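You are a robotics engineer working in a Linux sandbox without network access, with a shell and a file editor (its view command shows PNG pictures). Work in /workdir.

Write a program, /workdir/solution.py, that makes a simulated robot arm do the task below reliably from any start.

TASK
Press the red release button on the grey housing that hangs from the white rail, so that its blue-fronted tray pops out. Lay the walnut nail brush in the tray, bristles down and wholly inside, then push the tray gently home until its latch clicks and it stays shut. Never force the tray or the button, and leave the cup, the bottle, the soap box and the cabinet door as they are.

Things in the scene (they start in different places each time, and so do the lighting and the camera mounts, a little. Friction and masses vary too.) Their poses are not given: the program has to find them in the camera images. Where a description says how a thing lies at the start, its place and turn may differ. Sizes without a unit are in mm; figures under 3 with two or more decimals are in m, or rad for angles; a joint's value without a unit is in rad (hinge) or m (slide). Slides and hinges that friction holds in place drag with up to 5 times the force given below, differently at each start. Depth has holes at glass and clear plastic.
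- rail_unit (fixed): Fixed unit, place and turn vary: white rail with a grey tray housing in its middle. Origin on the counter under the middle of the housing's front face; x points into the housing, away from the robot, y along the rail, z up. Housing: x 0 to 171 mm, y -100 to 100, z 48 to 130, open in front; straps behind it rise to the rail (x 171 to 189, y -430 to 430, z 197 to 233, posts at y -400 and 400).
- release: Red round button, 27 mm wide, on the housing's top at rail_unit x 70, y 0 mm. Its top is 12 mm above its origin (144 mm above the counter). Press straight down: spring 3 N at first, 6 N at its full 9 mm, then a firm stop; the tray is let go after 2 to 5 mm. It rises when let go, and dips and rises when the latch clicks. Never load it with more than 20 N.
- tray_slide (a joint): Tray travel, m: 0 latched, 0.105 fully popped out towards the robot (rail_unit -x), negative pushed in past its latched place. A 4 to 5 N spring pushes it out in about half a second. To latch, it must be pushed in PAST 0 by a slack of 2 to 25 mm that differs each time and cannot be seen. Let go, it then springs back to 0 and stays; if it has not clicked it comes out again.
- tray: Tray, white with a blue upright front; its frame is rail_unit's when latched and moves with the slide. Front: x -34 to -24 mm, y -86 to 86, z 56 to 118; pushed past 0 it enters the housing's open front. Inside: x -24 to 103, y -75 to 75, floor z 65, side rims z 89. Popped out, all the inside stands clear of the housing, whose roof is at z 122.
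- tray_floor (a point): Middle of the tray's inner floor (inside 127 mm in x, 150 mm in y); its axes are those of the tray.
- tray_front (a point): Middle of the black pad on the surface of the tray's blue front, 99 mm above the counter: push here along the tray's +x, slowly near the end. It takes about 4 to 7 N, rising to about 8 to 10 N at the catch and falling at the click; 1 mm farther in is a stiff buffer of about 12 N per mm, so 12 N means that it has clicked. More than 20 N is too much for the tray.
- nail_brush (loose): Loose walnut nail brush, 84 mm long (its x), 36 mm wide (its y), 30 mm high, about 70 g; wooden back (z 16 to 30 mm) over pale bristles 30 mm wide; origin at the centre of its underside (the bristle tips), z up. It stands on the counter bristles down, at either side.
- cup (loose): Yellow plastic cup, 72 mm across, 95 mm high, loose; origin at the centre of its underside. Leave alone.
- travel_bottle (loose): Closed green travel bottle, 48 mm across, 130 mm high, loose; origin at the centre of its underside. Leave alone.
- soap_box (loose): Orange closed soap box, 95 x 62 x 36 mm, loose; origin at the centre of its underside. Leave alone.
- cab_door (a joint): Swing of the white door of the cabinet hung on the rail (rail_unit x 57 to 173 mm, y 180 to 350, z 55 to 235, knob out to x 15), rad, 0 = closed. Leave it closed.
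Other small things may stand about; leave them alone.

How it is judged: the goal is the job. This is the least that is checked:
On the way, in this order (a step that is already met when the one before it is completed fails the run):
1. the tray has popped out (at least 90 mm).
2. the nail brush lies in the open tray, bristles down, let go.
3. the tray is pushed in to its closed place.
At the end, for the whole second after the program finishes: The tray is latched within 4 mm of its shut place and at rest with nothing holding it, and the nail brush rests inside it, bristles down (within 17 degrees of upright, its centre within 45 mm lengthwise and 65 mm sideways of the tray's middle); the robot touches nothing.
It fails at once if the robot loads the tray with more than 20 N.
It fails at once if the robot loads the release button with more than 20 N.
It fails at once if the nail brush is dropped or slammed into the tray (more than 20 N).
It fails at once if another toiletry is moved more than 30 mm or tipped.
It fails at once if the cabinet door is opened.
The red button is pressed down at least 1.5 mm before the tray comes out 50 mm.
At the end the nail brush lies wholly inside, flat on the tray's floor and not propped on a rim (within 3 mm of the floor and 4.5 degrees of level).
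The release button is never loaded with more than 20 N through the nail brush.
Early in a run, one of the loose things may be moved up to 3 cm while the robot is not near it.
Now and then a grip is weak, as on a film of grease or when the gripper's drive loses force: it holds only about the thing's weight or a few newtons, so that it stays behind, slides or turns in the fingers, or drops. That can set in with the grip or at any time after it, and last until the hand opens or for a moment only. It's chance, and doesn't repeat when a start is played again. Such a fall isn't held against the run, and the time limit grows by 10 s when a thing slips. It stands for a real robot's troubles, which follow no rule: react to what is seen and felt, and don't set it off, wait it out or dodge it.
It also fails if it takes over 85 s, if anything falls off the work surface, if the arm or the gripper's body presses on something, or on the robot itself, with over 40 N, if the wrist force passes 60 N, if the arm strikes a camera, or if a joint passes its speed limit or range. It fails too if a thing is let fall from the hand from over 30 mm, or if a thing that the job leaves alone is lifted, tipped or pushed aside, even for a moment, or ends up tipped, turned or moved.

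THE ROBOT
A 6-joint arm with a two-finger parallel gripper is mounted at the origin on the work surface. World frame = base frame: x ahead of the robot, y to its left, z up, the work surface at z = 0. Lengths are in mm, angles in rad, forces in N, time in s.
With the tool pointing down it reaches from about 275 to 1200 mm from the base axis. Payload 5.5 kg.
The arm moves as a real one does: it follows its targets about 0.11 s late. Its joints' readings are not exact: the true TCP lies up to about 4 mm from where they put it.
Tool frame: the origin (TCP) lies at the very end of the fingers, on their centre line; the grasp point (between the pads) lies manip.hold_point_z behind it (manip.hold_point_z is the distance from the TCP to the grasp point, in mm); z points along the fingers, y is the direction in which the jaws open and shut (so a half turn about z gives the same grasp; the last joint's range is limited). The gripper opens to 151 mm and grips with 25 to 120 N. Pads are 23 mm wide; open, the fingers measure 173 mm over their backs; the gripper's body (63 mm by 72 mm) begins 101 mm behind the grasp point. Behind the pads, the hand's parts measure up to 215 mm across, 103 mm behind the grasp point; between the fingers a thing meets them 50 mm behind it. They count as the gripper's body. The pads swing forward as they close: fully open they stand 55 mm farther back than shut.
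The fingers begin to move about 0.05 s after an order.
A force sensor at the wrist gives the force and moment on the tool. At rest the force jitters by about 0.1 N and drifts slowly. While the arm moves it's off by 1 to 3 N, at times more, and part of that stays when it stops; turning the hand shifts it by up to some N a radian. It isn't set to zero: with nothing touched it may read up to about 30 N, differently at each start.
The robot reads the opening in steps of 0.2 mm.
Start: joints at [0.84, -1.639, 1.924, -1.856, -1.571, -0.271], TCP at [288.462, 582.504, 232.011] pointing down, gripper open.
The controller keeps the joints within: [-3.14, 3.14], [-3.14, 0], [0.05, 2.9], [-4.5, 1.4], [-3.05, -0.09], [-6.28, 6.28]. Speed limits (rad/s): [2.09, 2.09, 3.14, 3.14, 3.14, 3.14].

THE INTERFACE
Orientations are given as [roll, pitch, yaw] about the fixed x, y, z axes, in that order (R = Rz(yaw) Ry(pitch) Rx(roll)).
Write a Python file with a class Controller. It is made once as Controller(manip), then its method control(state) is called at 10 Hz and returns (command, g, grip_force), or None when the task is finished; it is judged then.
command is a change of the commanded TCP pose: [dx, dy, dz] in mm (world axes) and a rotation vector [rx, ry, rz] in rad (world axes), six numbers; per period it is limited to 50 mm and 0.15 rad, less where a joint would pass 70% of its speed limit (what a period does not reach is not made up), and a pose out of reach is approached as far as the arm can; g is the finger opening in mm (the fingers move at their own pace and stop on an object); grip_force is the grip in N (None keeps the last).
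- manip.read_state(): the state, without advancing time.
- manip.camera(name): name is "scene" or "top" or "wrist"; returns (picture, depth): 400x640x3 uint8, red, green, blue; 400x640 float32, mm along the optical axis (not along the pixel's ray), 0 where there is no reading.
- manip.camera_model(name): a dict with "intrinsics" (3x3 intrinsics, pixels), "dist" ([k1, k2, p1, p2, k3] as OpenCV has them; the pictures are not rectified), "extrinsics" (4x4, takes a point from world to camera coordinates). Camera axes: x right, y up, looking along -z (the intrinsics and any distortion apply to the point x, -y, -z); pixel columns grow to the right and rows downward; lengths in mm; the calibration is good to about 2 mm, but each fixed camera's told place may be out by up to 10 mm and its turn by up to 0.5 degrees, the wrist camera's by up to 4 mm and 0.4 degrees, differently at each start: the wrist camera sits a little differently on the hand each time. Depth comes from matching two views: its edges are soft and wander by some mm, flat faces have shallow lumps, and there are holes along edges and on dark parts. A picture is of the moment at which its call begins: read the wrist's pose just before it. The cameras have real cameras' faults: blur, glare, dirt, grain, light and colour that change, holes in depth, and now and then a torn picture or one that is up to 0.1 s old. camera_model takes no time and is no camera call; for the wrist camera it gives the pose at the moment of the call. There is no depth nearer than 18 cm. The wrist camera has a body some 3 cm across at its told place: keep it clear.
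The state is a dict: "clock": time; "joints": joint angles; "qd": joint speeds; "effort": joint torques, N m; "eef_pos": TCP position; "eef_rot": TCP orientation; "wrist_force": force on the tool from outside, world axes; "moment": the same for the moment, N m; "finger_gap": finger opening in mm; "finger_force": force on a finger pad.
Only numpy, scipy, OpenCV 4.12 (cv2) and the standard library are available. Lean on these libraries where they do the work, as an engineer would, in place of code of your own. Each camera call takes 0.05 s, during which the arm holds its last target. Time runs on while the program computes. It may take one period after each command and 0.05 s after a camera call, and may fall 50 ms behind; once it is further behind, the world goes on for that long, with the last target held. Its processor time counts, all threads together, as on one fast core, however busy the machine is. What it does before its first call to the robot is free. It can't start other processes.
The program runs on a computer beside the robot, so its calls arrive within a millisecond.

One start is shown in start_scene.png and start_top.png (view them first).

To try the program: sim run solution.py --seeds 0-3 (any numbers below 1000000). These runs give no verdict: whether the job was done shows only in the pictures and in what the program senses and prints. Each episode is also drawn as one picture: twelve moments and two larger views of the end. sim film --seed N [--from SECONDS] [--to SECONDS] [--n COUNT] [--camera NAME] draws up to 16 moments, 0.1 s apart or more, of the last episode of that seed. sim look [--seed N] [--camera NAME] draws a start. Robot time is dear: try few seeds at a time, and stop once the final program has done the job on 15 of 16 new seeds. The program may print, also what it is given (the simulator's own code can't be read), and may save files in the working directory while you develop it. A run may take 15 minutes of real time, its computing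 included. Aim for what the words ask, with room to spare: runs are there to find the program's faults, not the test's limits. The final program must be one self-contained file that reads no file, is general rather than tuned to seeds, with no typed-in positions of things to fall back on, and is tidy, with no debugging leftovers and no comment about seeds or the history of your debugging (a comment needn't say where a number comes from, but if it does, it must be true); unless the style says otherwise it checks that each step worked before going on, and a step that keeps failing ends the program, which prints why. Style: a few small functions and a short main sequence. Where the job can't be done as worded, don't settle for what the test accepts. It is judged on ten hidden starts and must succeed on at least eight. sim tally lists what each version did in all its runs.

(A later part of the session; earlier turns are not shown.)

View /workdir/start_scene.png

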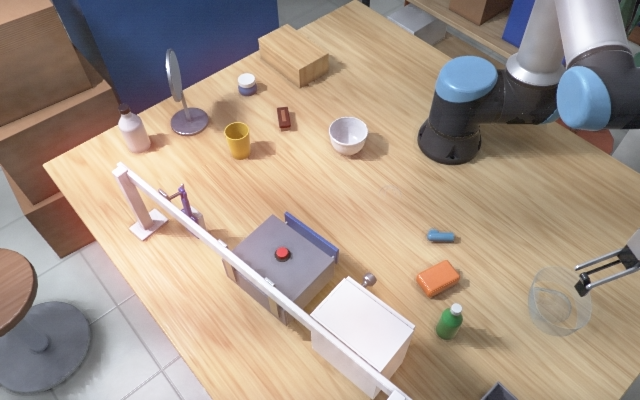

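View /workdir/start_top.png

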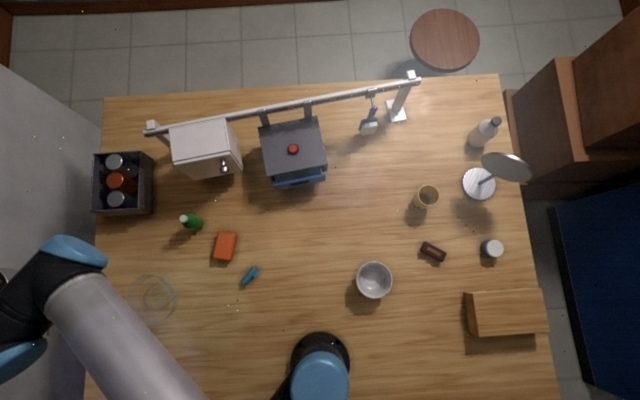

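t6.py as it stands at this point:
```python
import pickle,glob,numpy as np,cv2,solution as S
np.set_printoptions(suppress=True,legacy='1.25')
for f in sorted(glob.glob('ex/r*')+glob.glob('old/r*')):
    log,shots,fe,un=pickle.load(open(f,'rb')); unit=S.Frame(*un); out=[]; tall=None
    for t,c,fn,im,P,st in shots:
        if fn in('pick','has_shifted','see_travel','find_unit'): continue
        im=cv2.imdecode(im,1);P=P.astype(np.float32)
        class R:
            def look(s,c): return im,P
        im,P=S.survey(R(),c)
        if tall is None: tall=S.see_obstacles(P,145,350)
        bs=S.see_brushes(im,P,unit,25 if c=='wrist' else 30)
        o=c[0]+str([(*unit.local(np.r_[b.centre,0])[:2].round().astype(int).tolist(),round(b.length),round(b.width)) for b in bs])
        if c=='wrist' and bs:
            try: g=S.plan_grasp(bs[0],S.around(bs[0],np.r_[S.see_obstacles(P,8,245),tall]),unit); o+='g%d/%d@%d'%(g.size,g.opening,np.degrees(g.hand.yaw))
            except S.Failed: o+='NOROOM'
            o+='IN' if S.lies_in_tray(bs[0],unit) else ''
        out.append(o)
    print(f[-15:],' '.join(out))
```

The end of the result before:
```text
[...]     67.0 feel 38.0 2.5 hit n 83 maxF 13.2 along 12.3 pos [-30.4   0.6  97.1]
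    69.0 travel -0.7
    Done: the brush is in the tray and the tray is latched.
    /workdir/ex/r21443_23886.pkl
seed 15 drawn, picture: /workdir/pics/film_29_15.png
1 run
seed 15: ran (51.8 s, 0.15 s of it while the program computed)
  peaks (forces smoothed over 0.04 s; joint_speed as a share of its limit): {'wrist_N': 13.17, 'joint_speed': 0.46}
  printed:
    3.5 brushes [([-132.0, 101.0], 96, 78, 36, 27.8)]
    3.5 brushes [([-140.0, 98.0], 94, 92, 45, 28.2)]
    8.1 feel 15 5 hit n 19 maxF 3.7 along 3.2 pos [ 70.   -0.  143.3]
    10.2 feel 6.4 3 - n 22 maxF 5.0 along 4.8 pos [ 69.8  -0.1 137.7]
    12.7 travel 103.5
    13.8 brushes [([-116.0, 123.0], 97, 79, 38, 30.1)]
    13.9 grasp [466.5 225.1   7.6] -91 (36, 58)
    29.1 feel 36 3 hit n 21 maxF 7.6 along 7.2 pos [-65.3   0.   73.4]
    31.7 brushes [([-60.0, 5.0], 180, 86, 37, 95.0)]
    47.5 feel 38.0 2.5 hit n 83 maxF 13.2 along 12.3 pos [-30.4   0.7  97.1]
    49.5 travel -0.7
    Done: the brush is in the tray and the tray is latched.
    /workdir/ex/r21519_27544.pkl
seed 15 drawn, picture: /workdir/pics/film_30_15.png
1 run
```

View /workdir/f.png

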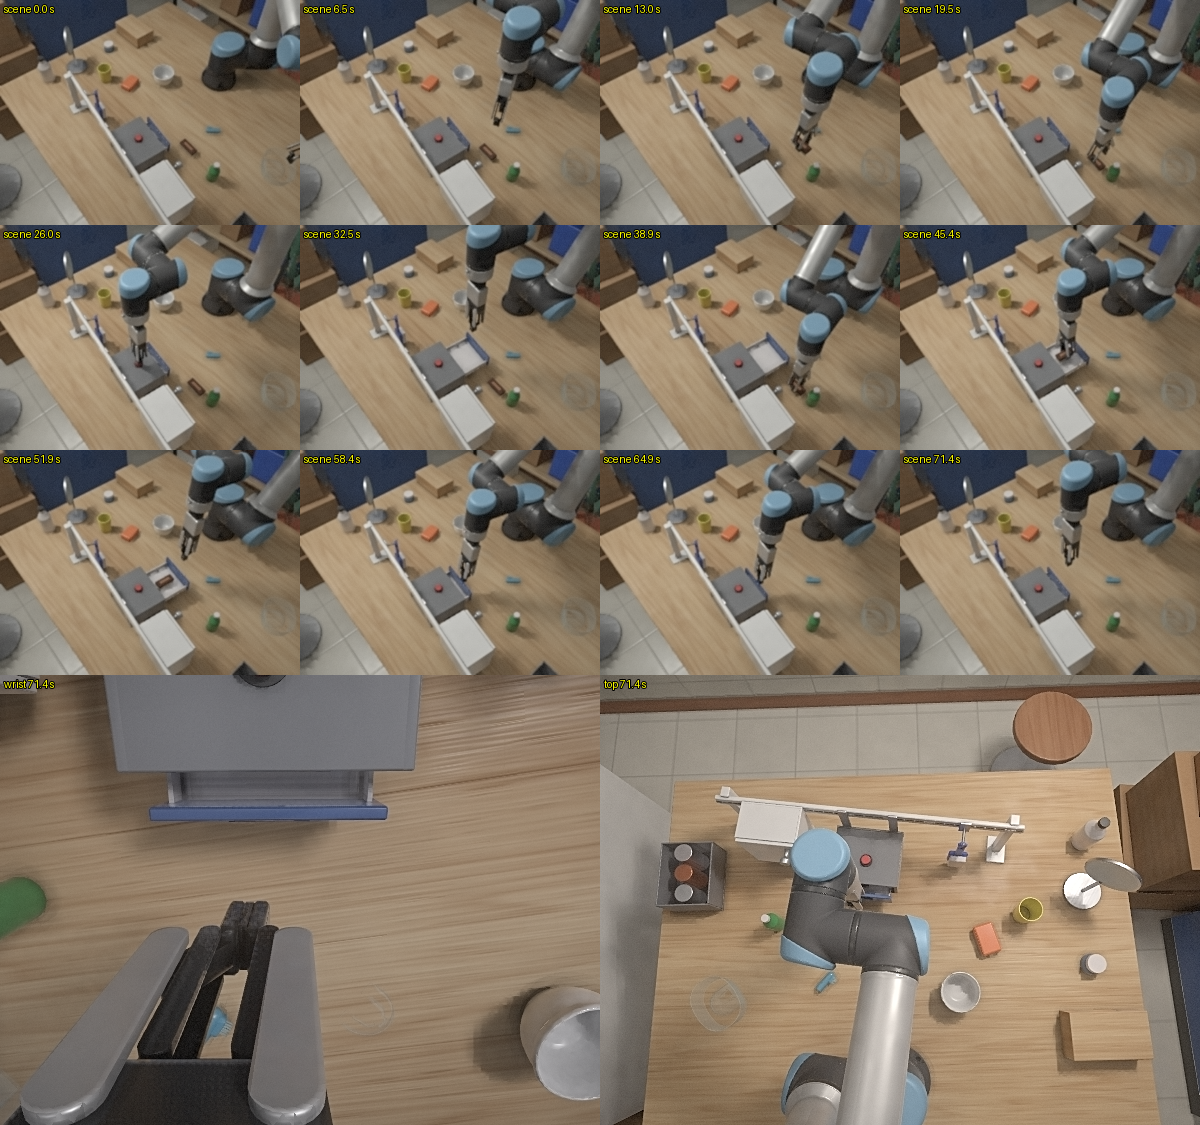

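```bash
cd /workdir; cat > t7.py <<'E'
import pickle,glob,numpy as np,cv2,solution as S
for f in sorted(glob.glob('ex/r*')):
    log,shots,fe,un=pickle.load(open(f,'rb')); unit=S.Frame(*un); out=[]
    for t,c,fn,im,P,st in shots:
        im=cv2.imdecode(im,1);P=P.astype(np.float32)
        class R:
            def look(s,c): return im,P
        im,P=S.survey(R(),c); z=P[...,2]
        for b in S.blobs(im,P,(z>14)&(z<52)):
            if np.linalg.norm(b.centre-[292,212])<40 and b.length>55:
                r,g,bl=np.median(b.colours,0); out.append('%s %dx%d h%.0f b/r%.2f'%(c[0],b.length,b.width,np.percentile(b.points[:,2],95),bl/r))
    print(out[:6])
E
python3 t7.py; cat solution.py; awk 'length>110' solution.py; python3 -m pyflakes solution.py
```

```text
['t 64x28 h24 b/r1.38', 's 59x24 h24 b/r1.38', 't 59x27 h25 b/r1.40']
['t 56x20 h23 b/r1.96', 's 65x29 h23 b/r1.43', 't 56x20 h24 b/r1.99']
['t 60x21 h23 b/r1.54', 's 61x30 h23 b/r1.58', 't 60x22 h25 b/r1.44', 'w 68x27 h23 b/r2.13']
['t 59x21 h23 b/r1.57', 's 71x27 h27 b/r1.23', 't 55x22 h22 b/r1.57', 'w 65x30 h23 b/r1.46']
['t 60x22 h22 b/r1.39', 's 58x31 h24 b/r1.43', 't 61x25 h24 b/r1.36', 'w 67x29 h23 b/r1.70']
['t 65x22 h25 b/r1.37', 's 60x29 h26 b/r1.08', 't 65x22 h24 b/r1.35']
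['t 61x25 h25 b/r1.18', 's 64x25 h24 b/r1.27', 't 57x24 h24 b/r1.16', 'w 65x28 h23 b/r1.74']
['t 64x22 h24 b/r1.54', 's 65x26 h23 b/r1.47', 't 64x22 h24 b/r1.55']
['t 59x25 h24 b/r1.43', 's 63x24 h24 b/r1.41', 't 59x24 h23 b/r1.41', 'w 70x26 h23 b/r1.81']
['t 61x26 h24 b/r1.64', 's 60x26 h26 b/r1.44', 't 62x24 h24 b/r1.88', 'w 65x29 h23 b/r1.72']
[]
['t 56x24 h24 b/r1.75', 's 61x26 h22 b/r1.62', 't 61x21 h24 b/r1.74', 's 61x26 h22 b/r1.60', 'w 74x28 h23 b/r2.25', 'w 74x28 h23 b/r2.23']
['t 58x22 h25 b/r1.71', 's 64x27 h23 b/r1.57', 't 58x23 h24 b/r1.71', 'w 69x26 h23 b/r2.04', 'w 75x27 h23 b/r2.22', 'w 73x27 h23 b/r2.21']
['t 58x22 h25 b/r1.71', 's 64x27 h23 b/r1.57', 't 58x23 h24 b/r1.71', 'w 75x27 h23 b/r2.23', 'w 74x28 h23 b/r2.21']
"""Pop the tray out, lay the nail brush in it and push it home. Units: mm, rad, N, s."""
from collections import namedtuple
from itertools import product

import cv2
import numpy as np
from scipy.spatial.transform import Rotation

PERIOD = 0.1
UP = np.array([0.0, 0.0, 1.0])
TRIES = 3

# The rail unit, in its own frame.
ROOF_Z, BUTTON_X, BUTTON_Z = 130, 70, 144
TRAVEL, PAD_X, PAD_Z, FRONT_Z = 105, -34, 99, 118
TRAY_X, TRAY_HALF, FLOOR_Z, RIM_Z = -65.5, np.array([63.5, 75]), 65, 89  # popped out
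FOOTPRINT = (PAD_X - TRAVEL, -100), (171, 100)  # corners of the housing with the tray out
BRUSH_LENGTH, BRUSH_WIDTH, BRUSH_HEIGHT = 84, 36, 30

LOOK_Z = 260      # finger tips clear of the rail and the cabinet
CARRY_Z = 165     # a held brush clear of the bottle and the housing
BRUSH_ROOM, HAND_ROOM = 50, 65  # from a brush's centre: room to lift it, and to grasp it
GRIP_FORCE = 40
GRIP_DEPTH = 20   # how far the pads reach down past the brush's top
LINK = 79         # radius on which the pads swing
PUSH_TILT = 0.12  # only the finger tips' edge meets the tray
TIPS_X = PAD_X - 11.5  # the TCP's x when the fingers touch the latched tray
GIVE = 0.015      # mm per period and N by which the hand yields to a side load

Blob = namedtuple("Blob", "centre yaw length width points colours")
Grasp = namedtuple("Grasp", "hand size opening")  # TCP frame, brush size between the pads, gap


class Failed(Exception):
    """A step cannot be done."""


class Slipped(Exception):
    """The brush is no longer held as it was gripped."""


class Frame:
    """An upright coordinate frame."""

    def __init__(self, origin, yaw):
        self.origin, self.yaw = np.asarray(origin, float), yaw
        self.axes = Rotation.from_euler("z", yaw).as_matrix()

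    def world(self, x, y, z):
        return self.origin + self.axes @ [x, y, z]

    def local(self, points):
        return (points - self.origin) @ self.axes


class Robot:
    """Senses and motions. A motion is a generator that yields one command per period."""

    def __init__(self, manip):
        self.manip = manip
        self.rays = {name: pixel_rays(manip.camera_model(name)) for name in ("top", "scene", "wrist")}
        self.pos, self.rot = self.pose()
        self.yaw, self.tilt = self.rot.as_euler("xyz")[2], 0.0
        self.gap = self.read("finger_gap")
        self.held_width = None

    def read(self, key):
        return self.manip.read_state()[key]

    def pose(self):
        return np.array(self.read("eef_pos")), Rotation.from_euler("xyz", self.read("eef_rot"))

    def look(self, camera):
        """A picture and its world points (NaN in holes), from the median of three depth images."""
        to_world = np.linalg.inv(self.manip.camera_model(camera)["extrinsics"]).astype(np.float32)
        pictures, depths = zip(*(self.manip.camera(camera) for _ in range(3)))
        _, median, largest = np.sort(depths, axis=0)
        depth = np.where(median > 0, median, largest)
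        depth[depth == 0] = np.nan
        return pictures[-1], cv2.transform(self.rays[camera] * depth[..., None], to_world[:3])

    def step(self, pos):
        """One period towards `pos` and the present yaw and tilt, watching a held brush."""
        if self.held_width and self.read("finger_gap") < self.held_width - 8:
            raise Slipped("the brush left the fingers")
        rot = Rotation.from_euler("xyz", [np.pi, -self.tilt, self.yaw])
        command = np.r_[pos - self.pos, (rot * self.rot.inv()).as_rotvec()]
        self.pos, self.rot = pos, rot
        yield command, self.gap, GRIP_FORCE

    def wait(self, seconds):
        for _ in range(round(seconds / PERIOD)):
            yield from self.step(self.pos)

    def move(self, pos, yaw=None, tilt=0.0, speed=250):
        """Go smoothly along a straight line and settle, making up what the arm cut short."""
        goal = np.r_[pos, self.yaw if yaw is None else yaw, tilt]
        for _ in range(TRIES):
            start = np.r_[self.pos, self.yaw, self.tilt]
            way = goal - start
            seconds = max(np.linalg.norm(way[:3]) / speed, np.linalg.norm(way[3:]) / 0.9)
            for phase in np.linspace(0, np.pi, int(seconds / PERIOD) + 4)[1:]:
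                now = start + way * (1 - np.cos(phase)) / 2
                self.yaw, self.tilt = now[3:]
                yield from self.step(now[:3])
            yield from self.wait(0.3)
            if np.linalg.norm(self.pose()[0] - pos) < 1.5:
                return
            yield from self.wait(0.3)
            self.pos, self.rot = self.pose()
        raise Failed(f"the arm does not reach {np.round(pos)}")

    def rise(self, z):
        yield from self.move(np.r_[self.pos[:2], z])

    def fingers(self, gap):
        """Order an opening and wait until the fingers stand still."""
        self.gap, self.held_width = gap, None
        yield from self.wait(0.2)
        for _ in range(20):
            before = self.read("finger_gap")
            yield from self.wait(PERIOD)
            if abs(self.read("finger_gap") - before) < 0.5:
                return

    def tare(self):
        """The force reading at rest."""
        readings = []
        for _ in range(3):
            yield from self.wait(PERIOD)
            readings.append(self.read("wrist_force"))
        return np.mean(readings, axis=0)

    def feel(self, direction, distance, speed, limit, zero):
        """Advance, yielding to side loads. On meeting `limit`, ease off and return the place."""
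        count = max(1, int(np.ceil(distance / (speed * PERIOD))))
        stride = direction * max(distance, 0) / count
        for _ in range(count):
            load = self.read("wrist_force") - zero
            if -load @ direction > limit:
                place = self.pose()[0]
                yield from self.step(self.pos - stride)
                return place
            yield from self.step(self.pos + stride + GIVE * (load - direction * (load @ direction)))
        return None


# ---------------------------------------------------------------- seeing

def pixel_rays(model):
    pixels = np.dstack(np.meshgrid(np.arange(640.0), np.arange(400.0))).reshape(-1, 1, 2)
    x, y = cv2.undistortPoints(pixels, model["intrinsics"], model["dist"]).reshape(-1, 2).T
    return np.c_[x, -y, -np.ones_like(x)].reshape(400, 640, 3).astype(np.float32)


def fit_plane(points):
    """(a, b, c) of z = a x + b y + c, leaving out stray points."""
    terms = np.c_[points[:, :2], np.ones(len(points))]
    keep = np.ones(len(points), bool)
    for _ in range(4):
        plane = np.linalg.lstsq(terms[keep], points[keep, 2], rcond=None)[0]
        error = abs(terms @ plane - points[:, 2])
        keep = error <= 2.5 * np.median(error)
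    return plane


def survey(robot, camera):
    """A picture and its points, with heights taken from the counter as this camera sees it."""
    picture, points = robot.look(camera)
    counter = points[::6, ::6][abs(points[::6, ::6, 2]) < 22]
    if len(counter) > 100:
        a, b, c = fit_plane(counter)
        points[..., 2] -= a * points[..., 0] + b * points[..., 1] + c
    return picture, points


def overview(robot):
    return [survey(robot, camera) for camera in ("top", "scene")]


def solid(mask):
    """The mask without specks and thin streaks."""
    filled = cv2.medianBlur(mask.astype(np.uint8), 3)
    return cv2.morphologyEx(filled, cv2.MORPH_OPEN, np.ones((3, 3), np.uint8)) > 0


def blobs(picture, points, mask):
    """Each connected patch of the mask, with its outline seen from above."""
    count, labels = cv2.connectedComponents(solid(mask).astype(np.uint8))
    labels, points, colours = labels[mask], points[mask], picture[mask]
    for label in np.flatnonzero(np.bincount(labels, minlength=count)[1:] > 40) + 1:
        own = labels == label
        centre, (a, b), degrees = cv2.minAreaRect(np.float32(points[own, :2]))
        yaw = np.radians(degrees if a > b else degrees + 90)
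        yield Blob(np.array(centre), yaw, max(a, b), min(a, b), points[own], colours[own].astype(float))


def nearest_yaw(yaw, wanted):
    """`yaw`, give or take half turns, as near as possible to `wanted`."""
    return wanted + (yaw - wanted + np.pi / 2) % np.pi - np.pi / 2


def see_housing(picture, points):
    """The rail unit's frame, from the housing's roof and the button on it, or None."""
    for roof in blobs(picture, points, abs(points[..., 2] - ROOF_Z) < 7):
        if not (180 < roof.length < 220 and 130 < roof.width < 190):
            continue
        near = np.linalg.norm(points[..., :2] - roof.centre, axis=2) < 50
        red = picture[..., 0] > 1.25 * picture[..., 1:].max(axis=2)
        button = points[near & red & (abs(points[..., 2] - BUTTON_Z) < 7)]
        if len(button) >= 8:
            yaw = nearest_yaw(roof.yaw + np.pi / 2, np.arctan2(*roof.centre[::-1]))
            at_button = Frame([*button[:, :2].mean(axis=0), 0], yaw)
            return Frame(at_button.world(-BUTTON_X, 0, 0), yaw)
    return None


def see_travel(robot, unit):
    """How far the tray is out, from the top edge of its front; NaN if that is not in sight."""
    points = survey(robot, "wrist")[1]
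    x, y, _ = unit.local(points[abs(points[..., 2] - FRONT_Z) < 4]).T
    edge = x[(x > -170) & (x < -10) & (abs(abs(y) - 55) < 25)]
    return PAD_X + 5 - np.median(edge) if len(edge) > 50 else np.nan


def see_brushes(picture, points, unit, tolerance):
    """Brush-sized walnut things on the counter or in the open tray, the likeliest first."""
    x, y, _ = np.moveaxis(unit.local(points), 2, 0)
    z, past_rim = points[..., 2], abs(y) - TRAY_HALF[1]
    on_counter = (z > 14) & (z < 52)
    in_tray = ((abs(x - TRAY_X) < TRAY_HALF[0] - 5) & (past_rim < 14) & (z < ROOF_Z + 10)
               & (z > np.where(past_rim < -5, FLOOR_Z + 14, RIM_Z + 5)))
    counter_red = np.median(picture[abs(z) < 5, 0])
    found = []
    for blob in blobs(picture, points, on_counter | in_tray):
        misfit = max(abs(blob.length - BRUSH_LENGTH), 2 * abs(blob.width - BRUSH_WIDTH))
        red, _, blue = np.median(blob.colours, axis=0)
        foot_of_a_wall = 42 < np.percentile(blob.points[:, 2], 95) < FLOOR_Z
        if misfit < tolerance and not foot_of_a_wall and blue / 1.2 < red < 0.85 * counter_red:
            found.append((misfit, blob))
    return [blob for _, blob in sorted(found, key=lambda entry: entry[0])]


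def see_obstacles(points, low, high):
    """Points between two heights, without the blurred fringe of what is higher: the robot itself."""
    fringe = cv2.dilate((points[..., 2] > high).astype(np.uint8), np.ones((15, 15), np.uint8)) > 0
    mask = (points[..., 2] > low) & ~fringe
    return points[mask & solid(mask)][::3]


def around(brush, points):
    """Those of the points that are near the brush but not part of it."""
    offset = abs(Frame([*brush.centre, 0], brush.yaw).local(points)[:, :2])
    own = (offset < [brush.length / 2 + 6, brush.width / 2 + 6]).all(axis=1)
    own &= points[:, 2] < brush.points[:, 2].max() + 6
    return points[~own & (offset.max(axis=1) < 300)]


def lies_in_tray(brush, unit):
    """Whether the brush is wholly inside the tray and flat on its floor."""
    top = brush.points[brush.points[:, 2] > np.median(brush.points[:, 2]) - 6]
    a, b, c = fit_plane(top)
    height = np.dot([a, b], brush.centre) + c - FLOOR_Z
    inside = (abs(unit.local(top)[:, :2] - [TRAY_X, 0]) < TRAY_HALF).all()
    return inside and abs(height - BRUSH_HEIGHT) < 3.5 and np.hypot(a, b) < np.radians(4)


def see_in_hand(robot):
    """The wrist camera's points in the tool frame."""
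    pos, rot = robot.pose()
    return (robot.look("wrist")[1] - pos) @ rot.as_matrix()


def has_shifted(robot, gripped):
    """Whether what lay between the fingers in the view `gripped` has since moved in them."""
    x, y, z = np.moveaxis(gripped, 2, 0)
    top = -pad_setback(robot.held_width) - GRIP_DEPTH
    brush = (abs(x) < 55) & (abs(y) < robot.held_width / 2 - 5) & (abs(z - top) < 10)
    change = abs(see_in_hand(robot)[brush, 2] - z[brush])
    return np.count_nonzero(change < 2.5) <= 0.8 * np.count_nonzero(np.isfinite(change))


# ---------------------------------------------------------------- planning

def pad_setback(gap):
    """How far the pads' ends stand behind the TCP at this opening."""
    return LINK - np.sqrt(LINK ** 2 - (gap / 2) ** 2)


def clearance(hand, gap, obstacles):
    """Least distance from the obstacles to the open hand as it comes straight down."""
    points, tip = hand.local(obstacles), pad_setback(gap)
    parts = [((0, 0), (12, gap / 2 + 13), tip),       # centre, half size, lowest point: pads
             ((0, 0), (12, gap / 2 + 26), tip + 22),  # fingers
             ((0, 0), (27, gap / 2 + 35), tip + 52),  # links
             ((90, -23), (25, 25), 200),              # camera
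             ((0, 0), (55, 55), 280)]                 # wrist
    outside = [np.c_[abs(points[:, :2] - centre) - half, low - points[:, 2]] for centre, half, low in parts]
    return np.linalg.norm(np.clip(outside, 0, None), axis=2).min(initial=np.inf)


def from_unit(spot, unit):
    """The shortest way, seen from above, from the housing or its popped-out tray to the spot."""
    local = unit.local(np.r_[spot[:2], 0])[:2]
    return unit.axes[:, :2] @ (local - np.clip(local, *FOOTPRINT))


def plan_grasp(brush, obstacles, unit):
    """The roomiest grasp; across the brush, well open and with little turning if that will do."""
    pad_z = unit.origin[2] + np.median(brush.points[:, 2]) - GRIP_DEPTH
    options = []
    for play, flip, ends in product((22, 14), (False, True), (False, True)):
        size = BRUSH_LENGTH if ends else BRUSH_WIDTH
        yaw = nearest_yaw(brush.yaw + ends * np.pi / 2, unit.yaw)
        yaw -= flip * np.copysign(np.pi, yaw - unit.yaw)
        hand = Frame([*brush.centre, pad_z - pad_setback(size)], yaw)
        options.append((clearance(hand, size + play, obstacles), Grasp(hand, size, size + play)))
    room, grasp = max(options, key=lambda option: min(option[0], 16) // 4)
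    if room < 4:
        raise Failed("there is no room for the fingers beside the brush")
    return grasp


def plan_aside(grasp, obstacles, unit):
    """The nearest hand frame at which the brush can stand well clear of the tray, or None."""
    shifts = [unit.axes @ [x, y, 0] for x in range(-20, 81, 10) for y in range(-150, 151, 10)]
    for shift in sorted(shifts, key=np.linalg.norm):
        hand = Frame(grasp.hand.origin + shift, grasp.hand.yaw)
        if (np.linalg.norm(from_unit(hand.origin, unit)) > HAND_ROOM + 10
                and (np.linalg.norm(obstacles[:, :2] - hand.origin[:2], axis=1) > BRUSH_ROOM + 8).all()
                and clearance(hand, grasp.opening, obstacles) > 12):
            return hand
    return None


# ---------------------------------------------------------------- the steps

def find_unit(robot):
    """The rail unit's frame: roughly from a fixed camera, then closely from the wrist."""
    for camera in ("top", "scene") * TRIES:
        rough = see_housing(*survey(robot, camera))
        if rough:
            yield from robot.move(rough.world(40, 0, LOOK_Z + 40), rough.yaw)
            unit = see_housing(*survey(robot, "wrist"))
            if unit:
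                return unit
    raise Failed("the housing and its button are not in sight")


def open_tray(robot, unit):
    """Press the button short of its stop. The touch also sets the height of the unit's frame."""
    robot.gap = 0
    yield from robot.move(unit.world(BUTTON_X, 0, LOOK_Z), unit.yaw)
    for depth in (6.5, 7.0, 7.5):
        yield from robot.move(unit.world(BUTTON_X, 0, BUTTON_Z + 8), unit.yaw, speed=120)
        zero = yield from robot.tare()
        touch = yield from robot.feel(-UP, 15, 5, 1.5, zero)
        if touch is not None:
            yield from robot.feel(-UP, robot.pos[2] - touch[2] + depth, 3, 9, zero)
            yield from robot.wait(0.3)
        yield from robot.rise(CARRY_Z + 20)
        yield from look_at(robot, unit.world(TRAY_X, 0, 0), unit)
        if see_travel(robot, unit) > 95:
            if touch is not None:
                unit.origin[2] = touch[2] - BUTTON_Z
            return
    raise Failed("the tray does not pop out")


def look_at(robot, spot, unit):
    """Hover so that the wrist camera sees the spot ahead of the fingers."""
    yield from robot.move(np.r_[spot[:2] - 40 * unit.axes[:2, 0], LOOK_Z], unit.yaw)


def brush_spots(views, unit):
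    """Where the fixed cameras' views show what may be the brush."""
    return [blob.centre for view in views for blob in see_brushes(*view, unit, 30)[:2]]


def find_brush(robot, unit, spots, tall):
    """The brush and the points of the things around it, from close by; tries the given spots first."""
    spots = list(spots)
    for _ in range(2 * TRIES):
        spots = spots or brush_spots(overview(robot), unit) + [unit.world(TRAY_X, 0, 0)]
        spot = spots.pop(0)
        yield from look_at(robot, spot, unit)
        picture, points = survey(robot, "wrist")
        brushes = see_brushes(picture, points, unit, 25)
        if brushes and np.linalg.norm(brushes[0].centre - spot[:2]) < 45:
            return brushes[0], around(brushes[0], np.r_[see_obstacles(points, 8, LOOK_Z - 15), tall])
        spots = [brush.centre for brush in brushes[:1]] + spots
    raise Failed("no brush that stands on its bristles is in sight")


def set_down(robot, distance):
    """Lower the held brush by feel. Returns whether it met something."""
    zero = yield from robot.tare()
    return (yield from robot.feel(-UP, distance, 3, 2, zero)) is not None


def pick(robot, grasp):
    """Grip the brush and lift it a little. Returns the view of it as it was gripped."""
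    robot.gap = grasp.opening
    yield from robot.move(np.r_[grasp.hand.origin[:2], LOOK_Z], grasp.hand.yaw)
    yield from robot.move(grasp.hand.origin, speed=180)
    yield from robot.fingers(0)
    if abs(robot.read("finger_gap") - grasp.size) > 5:
        raise Slipped("the fingers missed the brush")
    robot.held_width = grasp.size
    gripped = see_in_hand(robot)
    yield from robot.move(grasp.hand.world(0, 0, 10), speed=60)
    if has_shifted(robot, gripped) or robot.read("finger_force") < GRIP_FORCE / 2:
        yield from set_down(robot, 10)
        raise Slipped("the grip does not hold")
    return gripped


def lay(robot, unit, goal, gripped):
    """Carry the brush until the hand is at the frame `goal`, the last bit by feel."""
    yield from robot.rise(CARRY_Z)
    x, y, _ = unit.local(robot.pos)
    if x > TRAY_X:  # first away from the rail and the cabinet
        yield from robot.move(unit.world(TRAY_X, y, CARRY_Z))
    yield from robot.move(np.r_[goal.origin[:2], CARRY_Z], goal.yaw)
    for above in (32, 18, 6):
        yield from robot.move(goal.world(0, 0, above), speed=120)
        if has_shifted(robot, gripped):
            break  # it may hang lower now
    if not (yield from set_down(robot, above + 30)):
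        raise Failed("nothing is felt under the brush")


def transfer(robot, unit, grasp, goal, draw_out=None):
    """One try at moving the brush; ends with the hand open and above it."""
    try:
        gripped = yield from pick(robot, grasp)
        if draw_out is not None:
            yield from robot.move(robot.pos + draw_out, speed=60)
        yield from lay(robot, unit, goal, gripped)
    except Slipped as why:
        print(f"Looking for the brush again: {why}.")
    yield from robot.fingers(grasp.opening)
    yield from robot.rise(LOOK_Z)


def clear_the_way(robot, unit, spots, tall):
    """Set the brush aside if the tray would pop out over it. Returns where to look for it."""
    if spots and np.linalg.norm(from_unit(spots[0], unit)) > HAND_ROOM + 50:
        return spots
    for _ in range(TRIES):
        brush, obstacles = yield from find_brush(robot, unit, spots, tall)
        if np.linalg.norm(from_unit(brush.centre, unit)) > HAND_ROOM:
            return [brush.centre]
        grasp = plan_grasp(brush, obstacles, unit)
        goal = plan_aside(grasp, obstacles, unit)
        if goal is None:
            return [brush.centre]  # it may still be possible to draw it out later
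        yield from transfer(robot, unit, grasp, goal)
        spots = [robot.pos]
    raise Failed("the brush stays in the tray's way")


def stow_brush(robot, unit, spots, tall):
    """Pick the brush from wherever it is until it is seen lying flat in the tray."""
    brush, obstacles = yield from find_brush(robot, unit, spots, tall)
    for _ in range(TRIES + 1):
        away, draw_out = from_unit(brush.centre, unit), None
        if 0 < np.linalg.norm(away) < BRUSH_ROOM:  # the tray or the housing may overhang it
            draw_out = away * (BRUSH_ROOM / np.linalg.norm(away) - 1)
            obstacles = np.r_[obstacles, obstacles - draw_out]
        grasp = plan_grasp(brush, obstacles, unit)
        on_counter = np.median(brush.points[:, 2]) < FLOOR_Z
        height = unit.local(grasp.hand.origin)[2] + (FLOOR_Z if on_counter else 0)
        yield from transfer(robot, unit, grasp, Frame(unit.world(TRAY_X, 0, height), unit.yaw), draw_out)
        brush, obstacles = yield from find_brush(robot, unit, [robot.pos], tall)
        if lies_in_tray(brush, unit):
            return
    raise Failed("the brush does not end up flat in the tray")


def close_tray(robot, unit):
    """Push the front in until the buffer behind the latch is felt, then see that the tray stays."""
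    robot.gap = 0
    yield from robot.move(unit.world(TIPS_X - TRAVEL - 20, 0, CARRY_Z), unit.yaw, PUSH_TILT)
    yield from robot.move(unit.world(TIPS_X - TRAVEL - 14, 0, PAD_Z - 2), tilt=PUSH_TILT, speed=100)
    zero = yield from robot.tare()
    for limit in (11.5, 13, 14.5):
        for travel, speed in ((TRAVEL - 8, 15), (14, 35), (4, 10), (-34, 2.5)):
            distance = TIPS_X - travel - unit.local(robot.pos)[0]
            if (yield from robot.feel(unit.axes[:, 0], distance, speed, limit, zero)) is not None:
                break
        yield from robot.move(unit.world(TIPS_X - 30, 0, PAD_Z - 2), tilt=PUSH_TILT, speed=35)
        if abs(see_travel(robot, unit)) < 8:
            yield from robot.rise(CARRY_Z + 40)
            return
    raise Failed("the tray does not latch")


def job(robot):
    views = overview(robot)
    tall = see_obstacles(views[0][1], 145, 350)
    unit = yield from find_unit(robot)
    spots = yield from clear_the_way(robot, unit, brush_spots(views, unit), tall)
    yield from open_tray(robot, unit)
    yield from stow_brush(robot, unit, spots, tall)
    yield from close_tray(robot, unit)
    print("Done: the brush is in the tray and the tray is latched.")


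class Controller:
    def __init__(self, manip):
        self.commands = job(Robot(manip))

    def control(self, state):
        try:
            return next(self.commands, None)
        except Failed as why:
            print(f"Stopped: {why}.")
            return None
```

```bash
cd /workdir; python3 - <<'E'
s=open('solution.py').read()
def rep(a,b):
    global s
    assert s.count(a)==1,a
    s=s.replace(a,b)
rep('''        foot_of_a_wall = 42 < np.percentile(blob.points[:, 2], 95) < FLOOR_Z
        if misfit < tolerance and not foot_of_a_wall and blue / 1.2 < red < 0.85 * counter_red:
''','''        top = np.percentile(blob.points[:, 2], 95)
        right_height = 26 < top < 42 or top > FLOOR_Z
        walnut = blue / 1.2 < red < 0.85 * counter_red
        if misfit < tolerance and right_height and walnut:
''')
rep('''def lies_in_tray(brush, unit):
    """Whether the brush is wholly inside the tray and flat on its floor."""''','''def lies_in_tray(brush):
    """Whether the brush is flat on the tray's floor, which it can only be if wholly inside."""''')
rep('''    inside = (abs(unit.local(top)[:, :2] - [TRAY_X, 0]) < TRAY_HALF).all()
    return inside and abs''','''    return abs''')
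rep("lies_in_tray(brush, unit):","lies_in_tray(brush):")
rep("np.array([63.5, 75])","(63.5, 75)")
rep('''def job(robot):
    views = overview(robot)
    tall = see_obstacles(views[0][1], 145, 350)
''','''def job(robot):
    views = overview(robot)
    tall = see_obstacles(views[0][1], 145, 350)  # rail, cabinet and the like, from the top camera
''')
open('solution.py','w').write(s)
E
sed -i 's/S.lies_in_tray(bs\[0\],unit)/S.lies_in_tray(bs[0])/' t6.py; python3 t6.py | cut -c1-190 | head -14; sim run solution.py --seeds 100-107
```

```text
20807_25534.pkl t[(-119, -316, 88, 37)] s[] w[(-100, -315, 86, 38)]g36/58@-78 w[(-66, -1, 86, 38)]g36/58@-2IN
20810_25532.pkl t[(0, -265, 87, 43)] s[] w[(-29, -258, 87, 38)]g36/58@-18 w[(-65, -1, 87, 37)]g36/58@-4IN
20811_25533.pkl t[(-133, 341, 89, 41)] s[(-144, 348, 92, 39)] w[(-147, 333, 87, 38)]g36/58@22 w[(-66, 1, 87, 36)]g36/58@-4IN
20815_25536.pkl t[(-119, 411, 89, 41)] s[(-110, 411, 91, 45)] w[(-104, 416, 86, 38)]g36/58@-24 w[(-67, 1, 87, 37)]g36/58@4IN
20907_32655.pkl t[(-70, 455, 91, 41)] s[(-69, 458, 87, 44)] w[(-60, 430, 87, 38)]g36/58@-92 w[(-66, 4, 86, 37)]g36/58@-6IN
20908_32624.pkl t[(-104, -254, 85, 43)] s[(-115, -257, 92, 39)] w[(-93, -258, 86, 37)]g36/58@74 w[(-65, -2, 87, 36)]g36/58@5IN
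20909_32718.pkl t[(-101, 328, 81, 39)] s[(-102, 315, 89, 39)] w[(-108, 345, 86, 38)]g36/58@-3 w[(-65, -3, 88, 38)]g36/58@-7IN
/r20920_717.pkl t[(89, -377, 85, 42)] s[] w[(72, -375, 86, 37)]g36/58@-130 w[(-66, 1, 87, 37)]g36/58@-6IN
21133_13321.pkl t[(-74, -447, 89, 39)] s[] w[(-79, -457, 87, 39)]g36/58@-90 w[(-61, 2, 87, 37)]g36/58@-12IN
21139_13323.pkl t[(-148, 486, 86, 44)] s[(-148, 485, 86, 43)] w[(-126, 462, 87, 40)]g36/58@-58 w[(-70, 18, 88, 37)]g36/58@2IN
21163_13319.pkl t[(-64, -286, 87, 41)] s[(-83, -303, 98, 38)] w[(-79, -328, 88, 38)]g36/58@37 w[(-63, -3, 86, 37)]g36/58@-4IN
21188_13318.pkl t[(-131, 102, 80, 36)] s[(-139, 100, 93, 43)] t[] s[(-122, 121, 84, 43)] w[(-114, 122, 81, 39)]g36/58@-92 w[(-115, 122, 82, 39)]g36/58@-93 w[(-66, 4, 86, 37)]g36/58@-7IN
21443_23886.pkl t[(-132, 101, 78, 36)] s[(-140, 98, 92, 45)] w[(-115, 119, 87, 37)]g36/58@-91 w[(-117, 179, 87, 39)]g36/58@-91 w[(-116, 178, 86, 39)]g36/58@-91 w[(-64, 4, 87, 36)]g36/58@-7IN
21519_27544.pkl t[(-132, 101, 78, 36)] s[(-140, 98, 92, 45)] w[(-116, 123, 79, 38)]g36/58@-91 w[(-60, 5, 86, 37)]g36/58@-7IN
seed 100: ran (51.59 s, 0.14 s of it while the program computed)
  peaks (forces smoothed over 0.04 s; joint_speed as a share of its limit): {'wrist_N': 13.93, 'joint_speed': 0.39}
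  printed:
    Done: the brush is in the tray and the tray is latched.
seed 101: ran (48.09 s, 0.14 s of it while the program computed)
  peaks (forces smoothed over 0.04 s; joint_speed as a share of its limit): {'wrist_N': 13.43, 'joint_speed': 0.35}
  printed:
    Done: the brush is in the tray and the tray is latched.
seed 102: ran (51.59 s, 0.14 s of it while the program computed)
  peaks (forces smoothed over 0.04 s; joint_speed as a share of its limit): {'wrist_N': 13.43, 'joint_speed': 0.37}
  printed:
    Done: the brush is in the tray and the tray is latched.
seed 103: ran (56.89 s, 0.14 s of it while the program computed)
  peaks (forces smoothed over 0.04 s; joint_speed as a share of its limit): {'wrist_N': 14.01, 'joint_speed': 0.39}
  printed:
    Done: the brush is in the tray and the tray is latched.
seed 104: ran (66.05 s, 0.05 s of it while the program computed)
  peaks (forces smoothed over 0.04 s; joint_speed as a share of its limit): {'wrist_N': 14.21, 'joint_speed': 0.54}
  printed:
    Looking for the brush again: the grip does not hold.
    Done: the brush is in the tray and the tray is latched.
seed 105: ran (52.1 s, 0.05 s of it while the program computed)
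  peaks (forces smoothed over 0.04 s; joint_speed as a share of its limit): {'wrist_N': 13.29, 'joint_speed': 0.36}
  printed:
    Done: the brush is in the tray and the tray is latched.
seed 106: ran (49.7 s, 0.15 s of it while the program computed)
  peaks (forces smoothed over 0.04 s; joint_speed as a share of its limit): {'wrist_N': 14.25, 'joint_speed': 0.4}
  printed:
    Done: the brush is in the tray and the tray is latched.
seed 107: ran (51.06 s, 0.11 s of it while the program computed)
  peaks (forces smoothed over 0.04 s; joint_speed as a share of its limit): {'wrist_N': 13.61, 'joint_speed': 0.41}
  printed:
    Done: the brush is in the tray and the tray is latched.
seed 100 drawn, picture: /workdir/pics/film_38_100.png
seed 101 drawn, picture: /workdir/pics/film_38_101.png
seed 102 drawn, picture: /workdir/pics/film_38_102.png
seed 103 drawn, picture: /workdir/pics/film_38_103.png
seed 104 drawn, picture: /workdir/pics/film_38_104.png
seed 105 drawn, picture: /workdir/pics/film_38_105.png
seed 106 drawn, picture: /workdir/pics/film_38_106.png
seed 107 drawn, picture: /workdir/pics/film_38_107.png
8 run
```

```bash
cd /workdir; sim run solution.py --seeds 108-115 | grep -v drawn; sim tally
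```

View /workdir/pics/film_38_104.png

```text
seed 108: ran (52.92 s, 0.17 s of it while the program computed)
  peaks (forces smoothed over 0.04 s; joint_speed as a share of its limit): {'wrist_N': 13.11, 'joint_speed': 0.34}
  printed:
    Done: the brush is in the tray and the tray is latched.
seed 109: ran (55.83 s, 0.17 s of it while the program computed)
  peaks (forces smoothed over 0.04 s; joint_speed as a share of its limit): {'wrist_N': 13.87, 'joint_speed': 0.41}
  printed:
    Done: the brush is in the tray and the tray is latched.
seed 110: ran (52.7 s, 0.15 s of it while the program computed)
  peaks (forces smoothed over 0.04 s; joint_speed as a share of its limit): {'wrist_N': 12.84, 'joint_speed': 0.34}
  printed:
    Done: the brush is in the tray and the tray is latched.
seed 111: ran (53.2 s, 0.15 s of it while the program computed)
  peaks (forces smoothed over 0.04 s; joint_speed as a share of its limit): {'wrist_N': 13.73, 'joint_speed': 0.37}
  printed:
    Done: the brush is in the tray and the tray is latched.
seed 112: ran (47.4 s, 0.05 s of it while the program computed)
  peaks (forces smoothed over 0.04 s; joint_speed as a share of its limit): {'wrist_N': 14.0, 'joint_speed': 0.52}
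  printed:
    Done: the brush is in the tray and the tray is latched.
seed 113: ran (54.2 s, 0.05 s of it while the program computed)
  peaks (forces smoothed over 0.04 s; joint_speed as a share of its limit): {'wrist_N': 12.83, 'joint_speed': 0.39}
  printed:
    Done: the brush is in the tray and the tray is latched.
seed 114: ran (52.42 s, 0.07 s of it while the program computed)
  peaks (forces smoothed over 0.04 s; joint_speed as a share of its limit): {'wrist_N': 13.82, 'joint_speed': 0.53}
  printed:
    Done: the brush is in the tray and the tray is latched.
seed 115: ran (72.56 s, 0.06 s of it while the program computed)
  peaks (forces smoothed over 0.04 s; joint_speed as a share of its limit): {'wrist_N': 13.58, 'joint_speed': 0.5}
  printed:
    Done: the brush is in the tray and the tray is latched.
8 run
version 1, cap.py: 8 runs, on seeds 0-7; peak wrist force 0 N, highest fall 0 mm, largest shift of a thing to be left alone 0 mm
version 2, exp1.py: 1 runs, on seeds 1; peak wrist force 24 N, highest fall 0 mm, largest shift of a thing to be left alone 0 mm
version 3, dev.py: 3 runs, on seeds 0-2; peak wrist force 14 N, highest fall 0 mm, largest shift of a thing to be left alone 0 mm
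version 4, devi.py: 4 runs, on seeds 3-6; peak wrist force 10 N, highest fall 143 mm, largest shift of a thing to be left alone 0 mm
version 5, dev.py: 8 runs, on seeds 5-12; peak wrist force 14 N, highest fall 0 mm, largest shift of a thing to be left alone 0 mm
version 6, devi.py: 4 runs, on seeds 13-16; peak wrist force 26 N, highest fall 56 mm, largest shift of a thing to be left alone 0 mm
version 7, dev.py: 1 runs, on seeds 15; peak wrist force 13 N, highest fall 0 mm, largest shift of a thing to be left alone 0 mm
version 8, devi.py: 1 runs, on seeds 15; peak wrist force 13 N, highest fall 0 mm, largest shift of a thing to be left alone 0 mm
version 9, solution.py as it stands: 16 runs, on seeds 100-115; peak wrist force 14 N, highest fall 0 mm, largest shift of a thing to be left alone 0 mm
```

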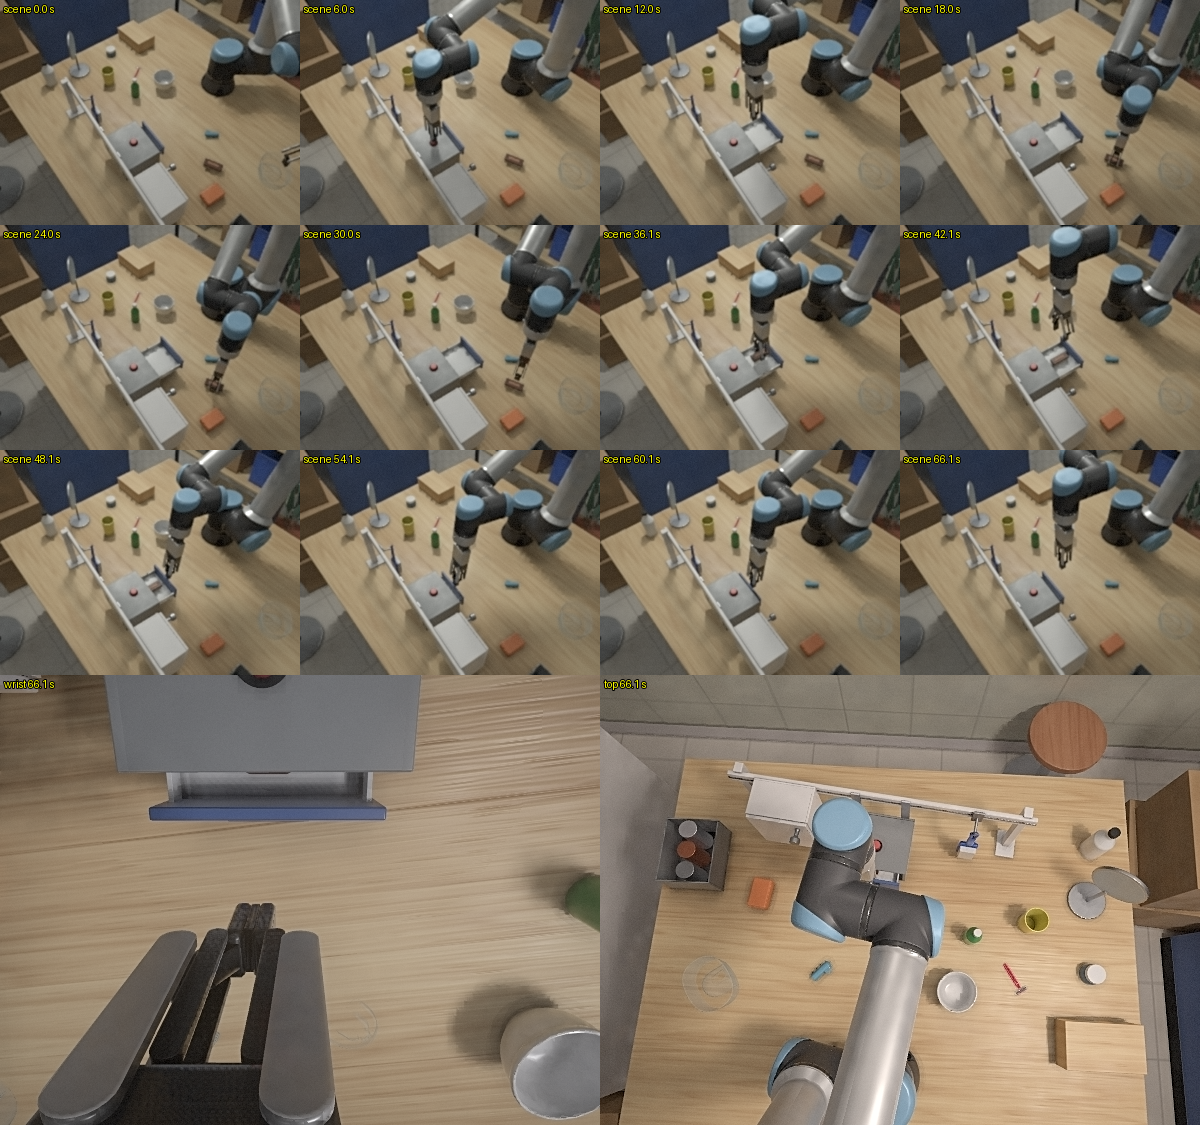

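```bash
cd /workdir; python3 - <<'E'
import cv2,glob,numpy as np
t=[]
for s in range(100,116):
    im=cv2.imread(sorted(glob.glob('pics/film_*_%d.png'%s))[-1])
    x=cv2.resize(im[675:900,80:480],(400,225)); cv2.putText(x,str(s),(5,215),0,.7,(0,255,255),2); t.append(x)
cv2.imwrite('a.png',np.vstack([np.hstack(t[i:i+4]) for i in range(0,16,4)]))
E
cp pics/film_*_115.png f.png
```

View /workdir/a.png

View /workdir/f.png

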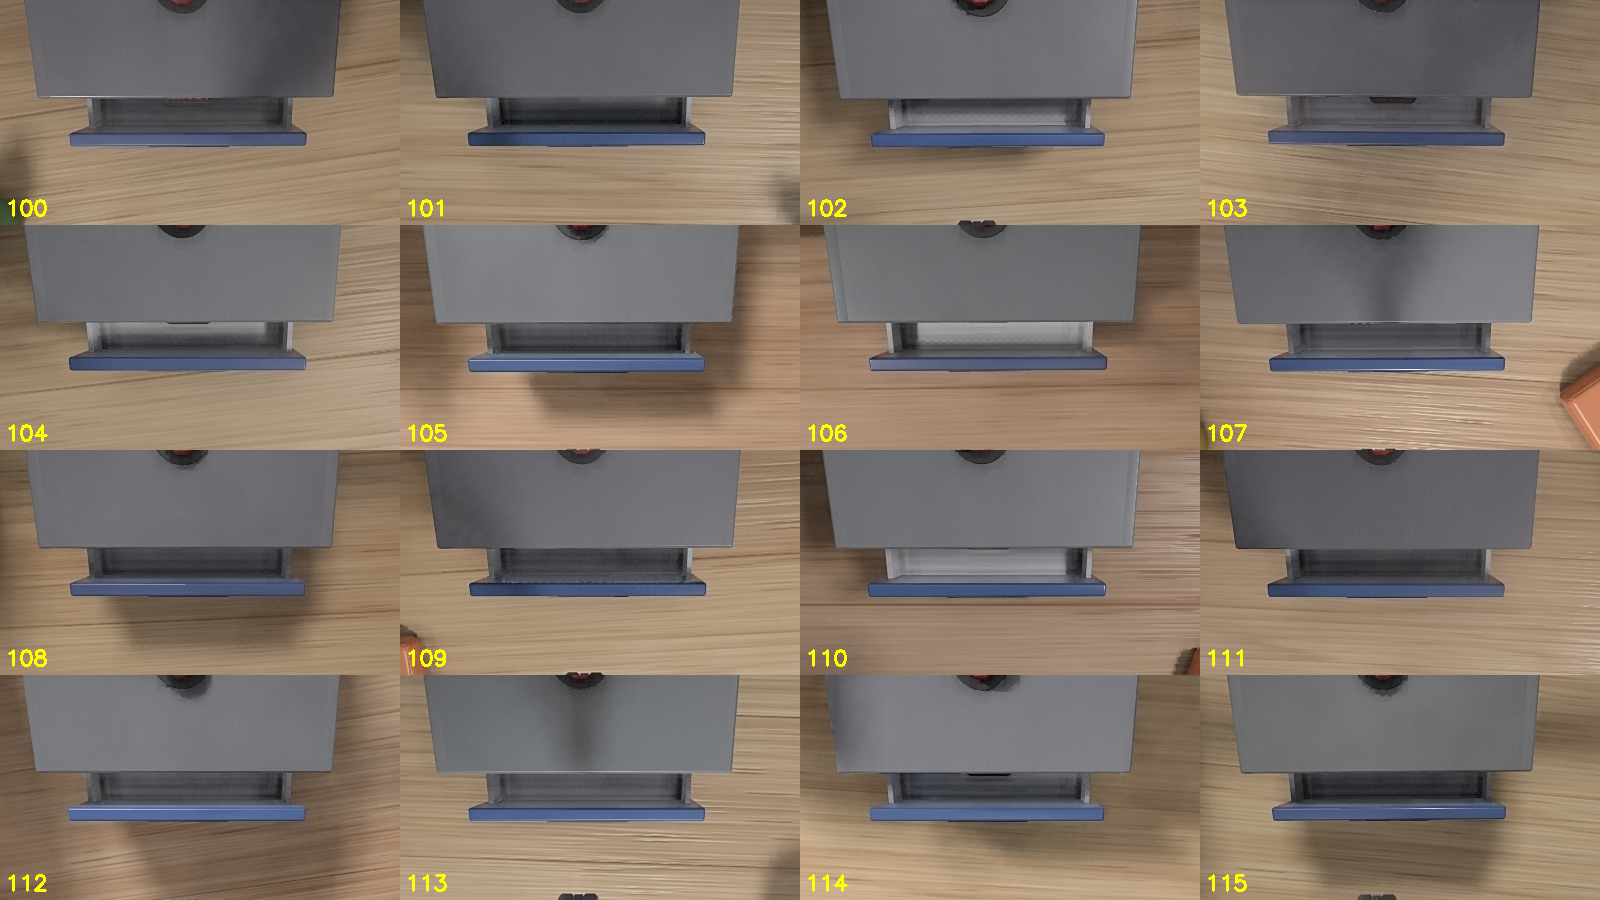

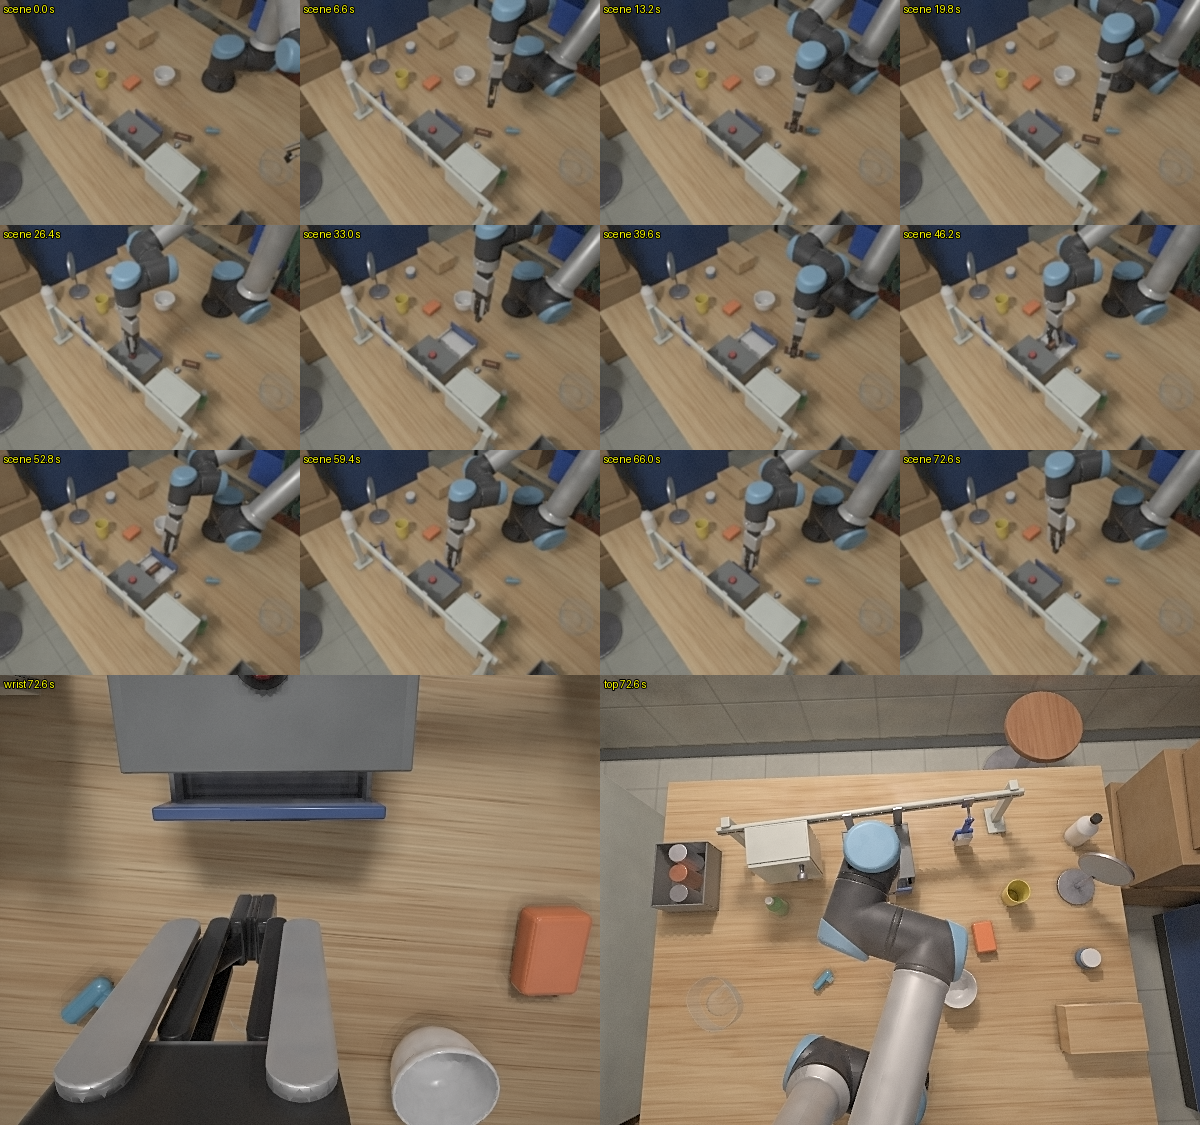

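```bash
cd /workdir; rm -rf data ex old __pycache__ ctr a*.png b.png f.png m_*.png h_*.png t?.py v?.py dev.py devi.py inj.py hooks.py show.py base.py exp1.py cap.py mont.py ana.py; ls; sim tally | tail -1
```

```text
pics
solution.py
start_scene.png
start_top.png
version 9, solution.py as it stands: 16 runs, on seeds 100-115; peak wrist force 14 N, highest fall 0 mm, largest shift of a thing to be left alone 0 mm
```

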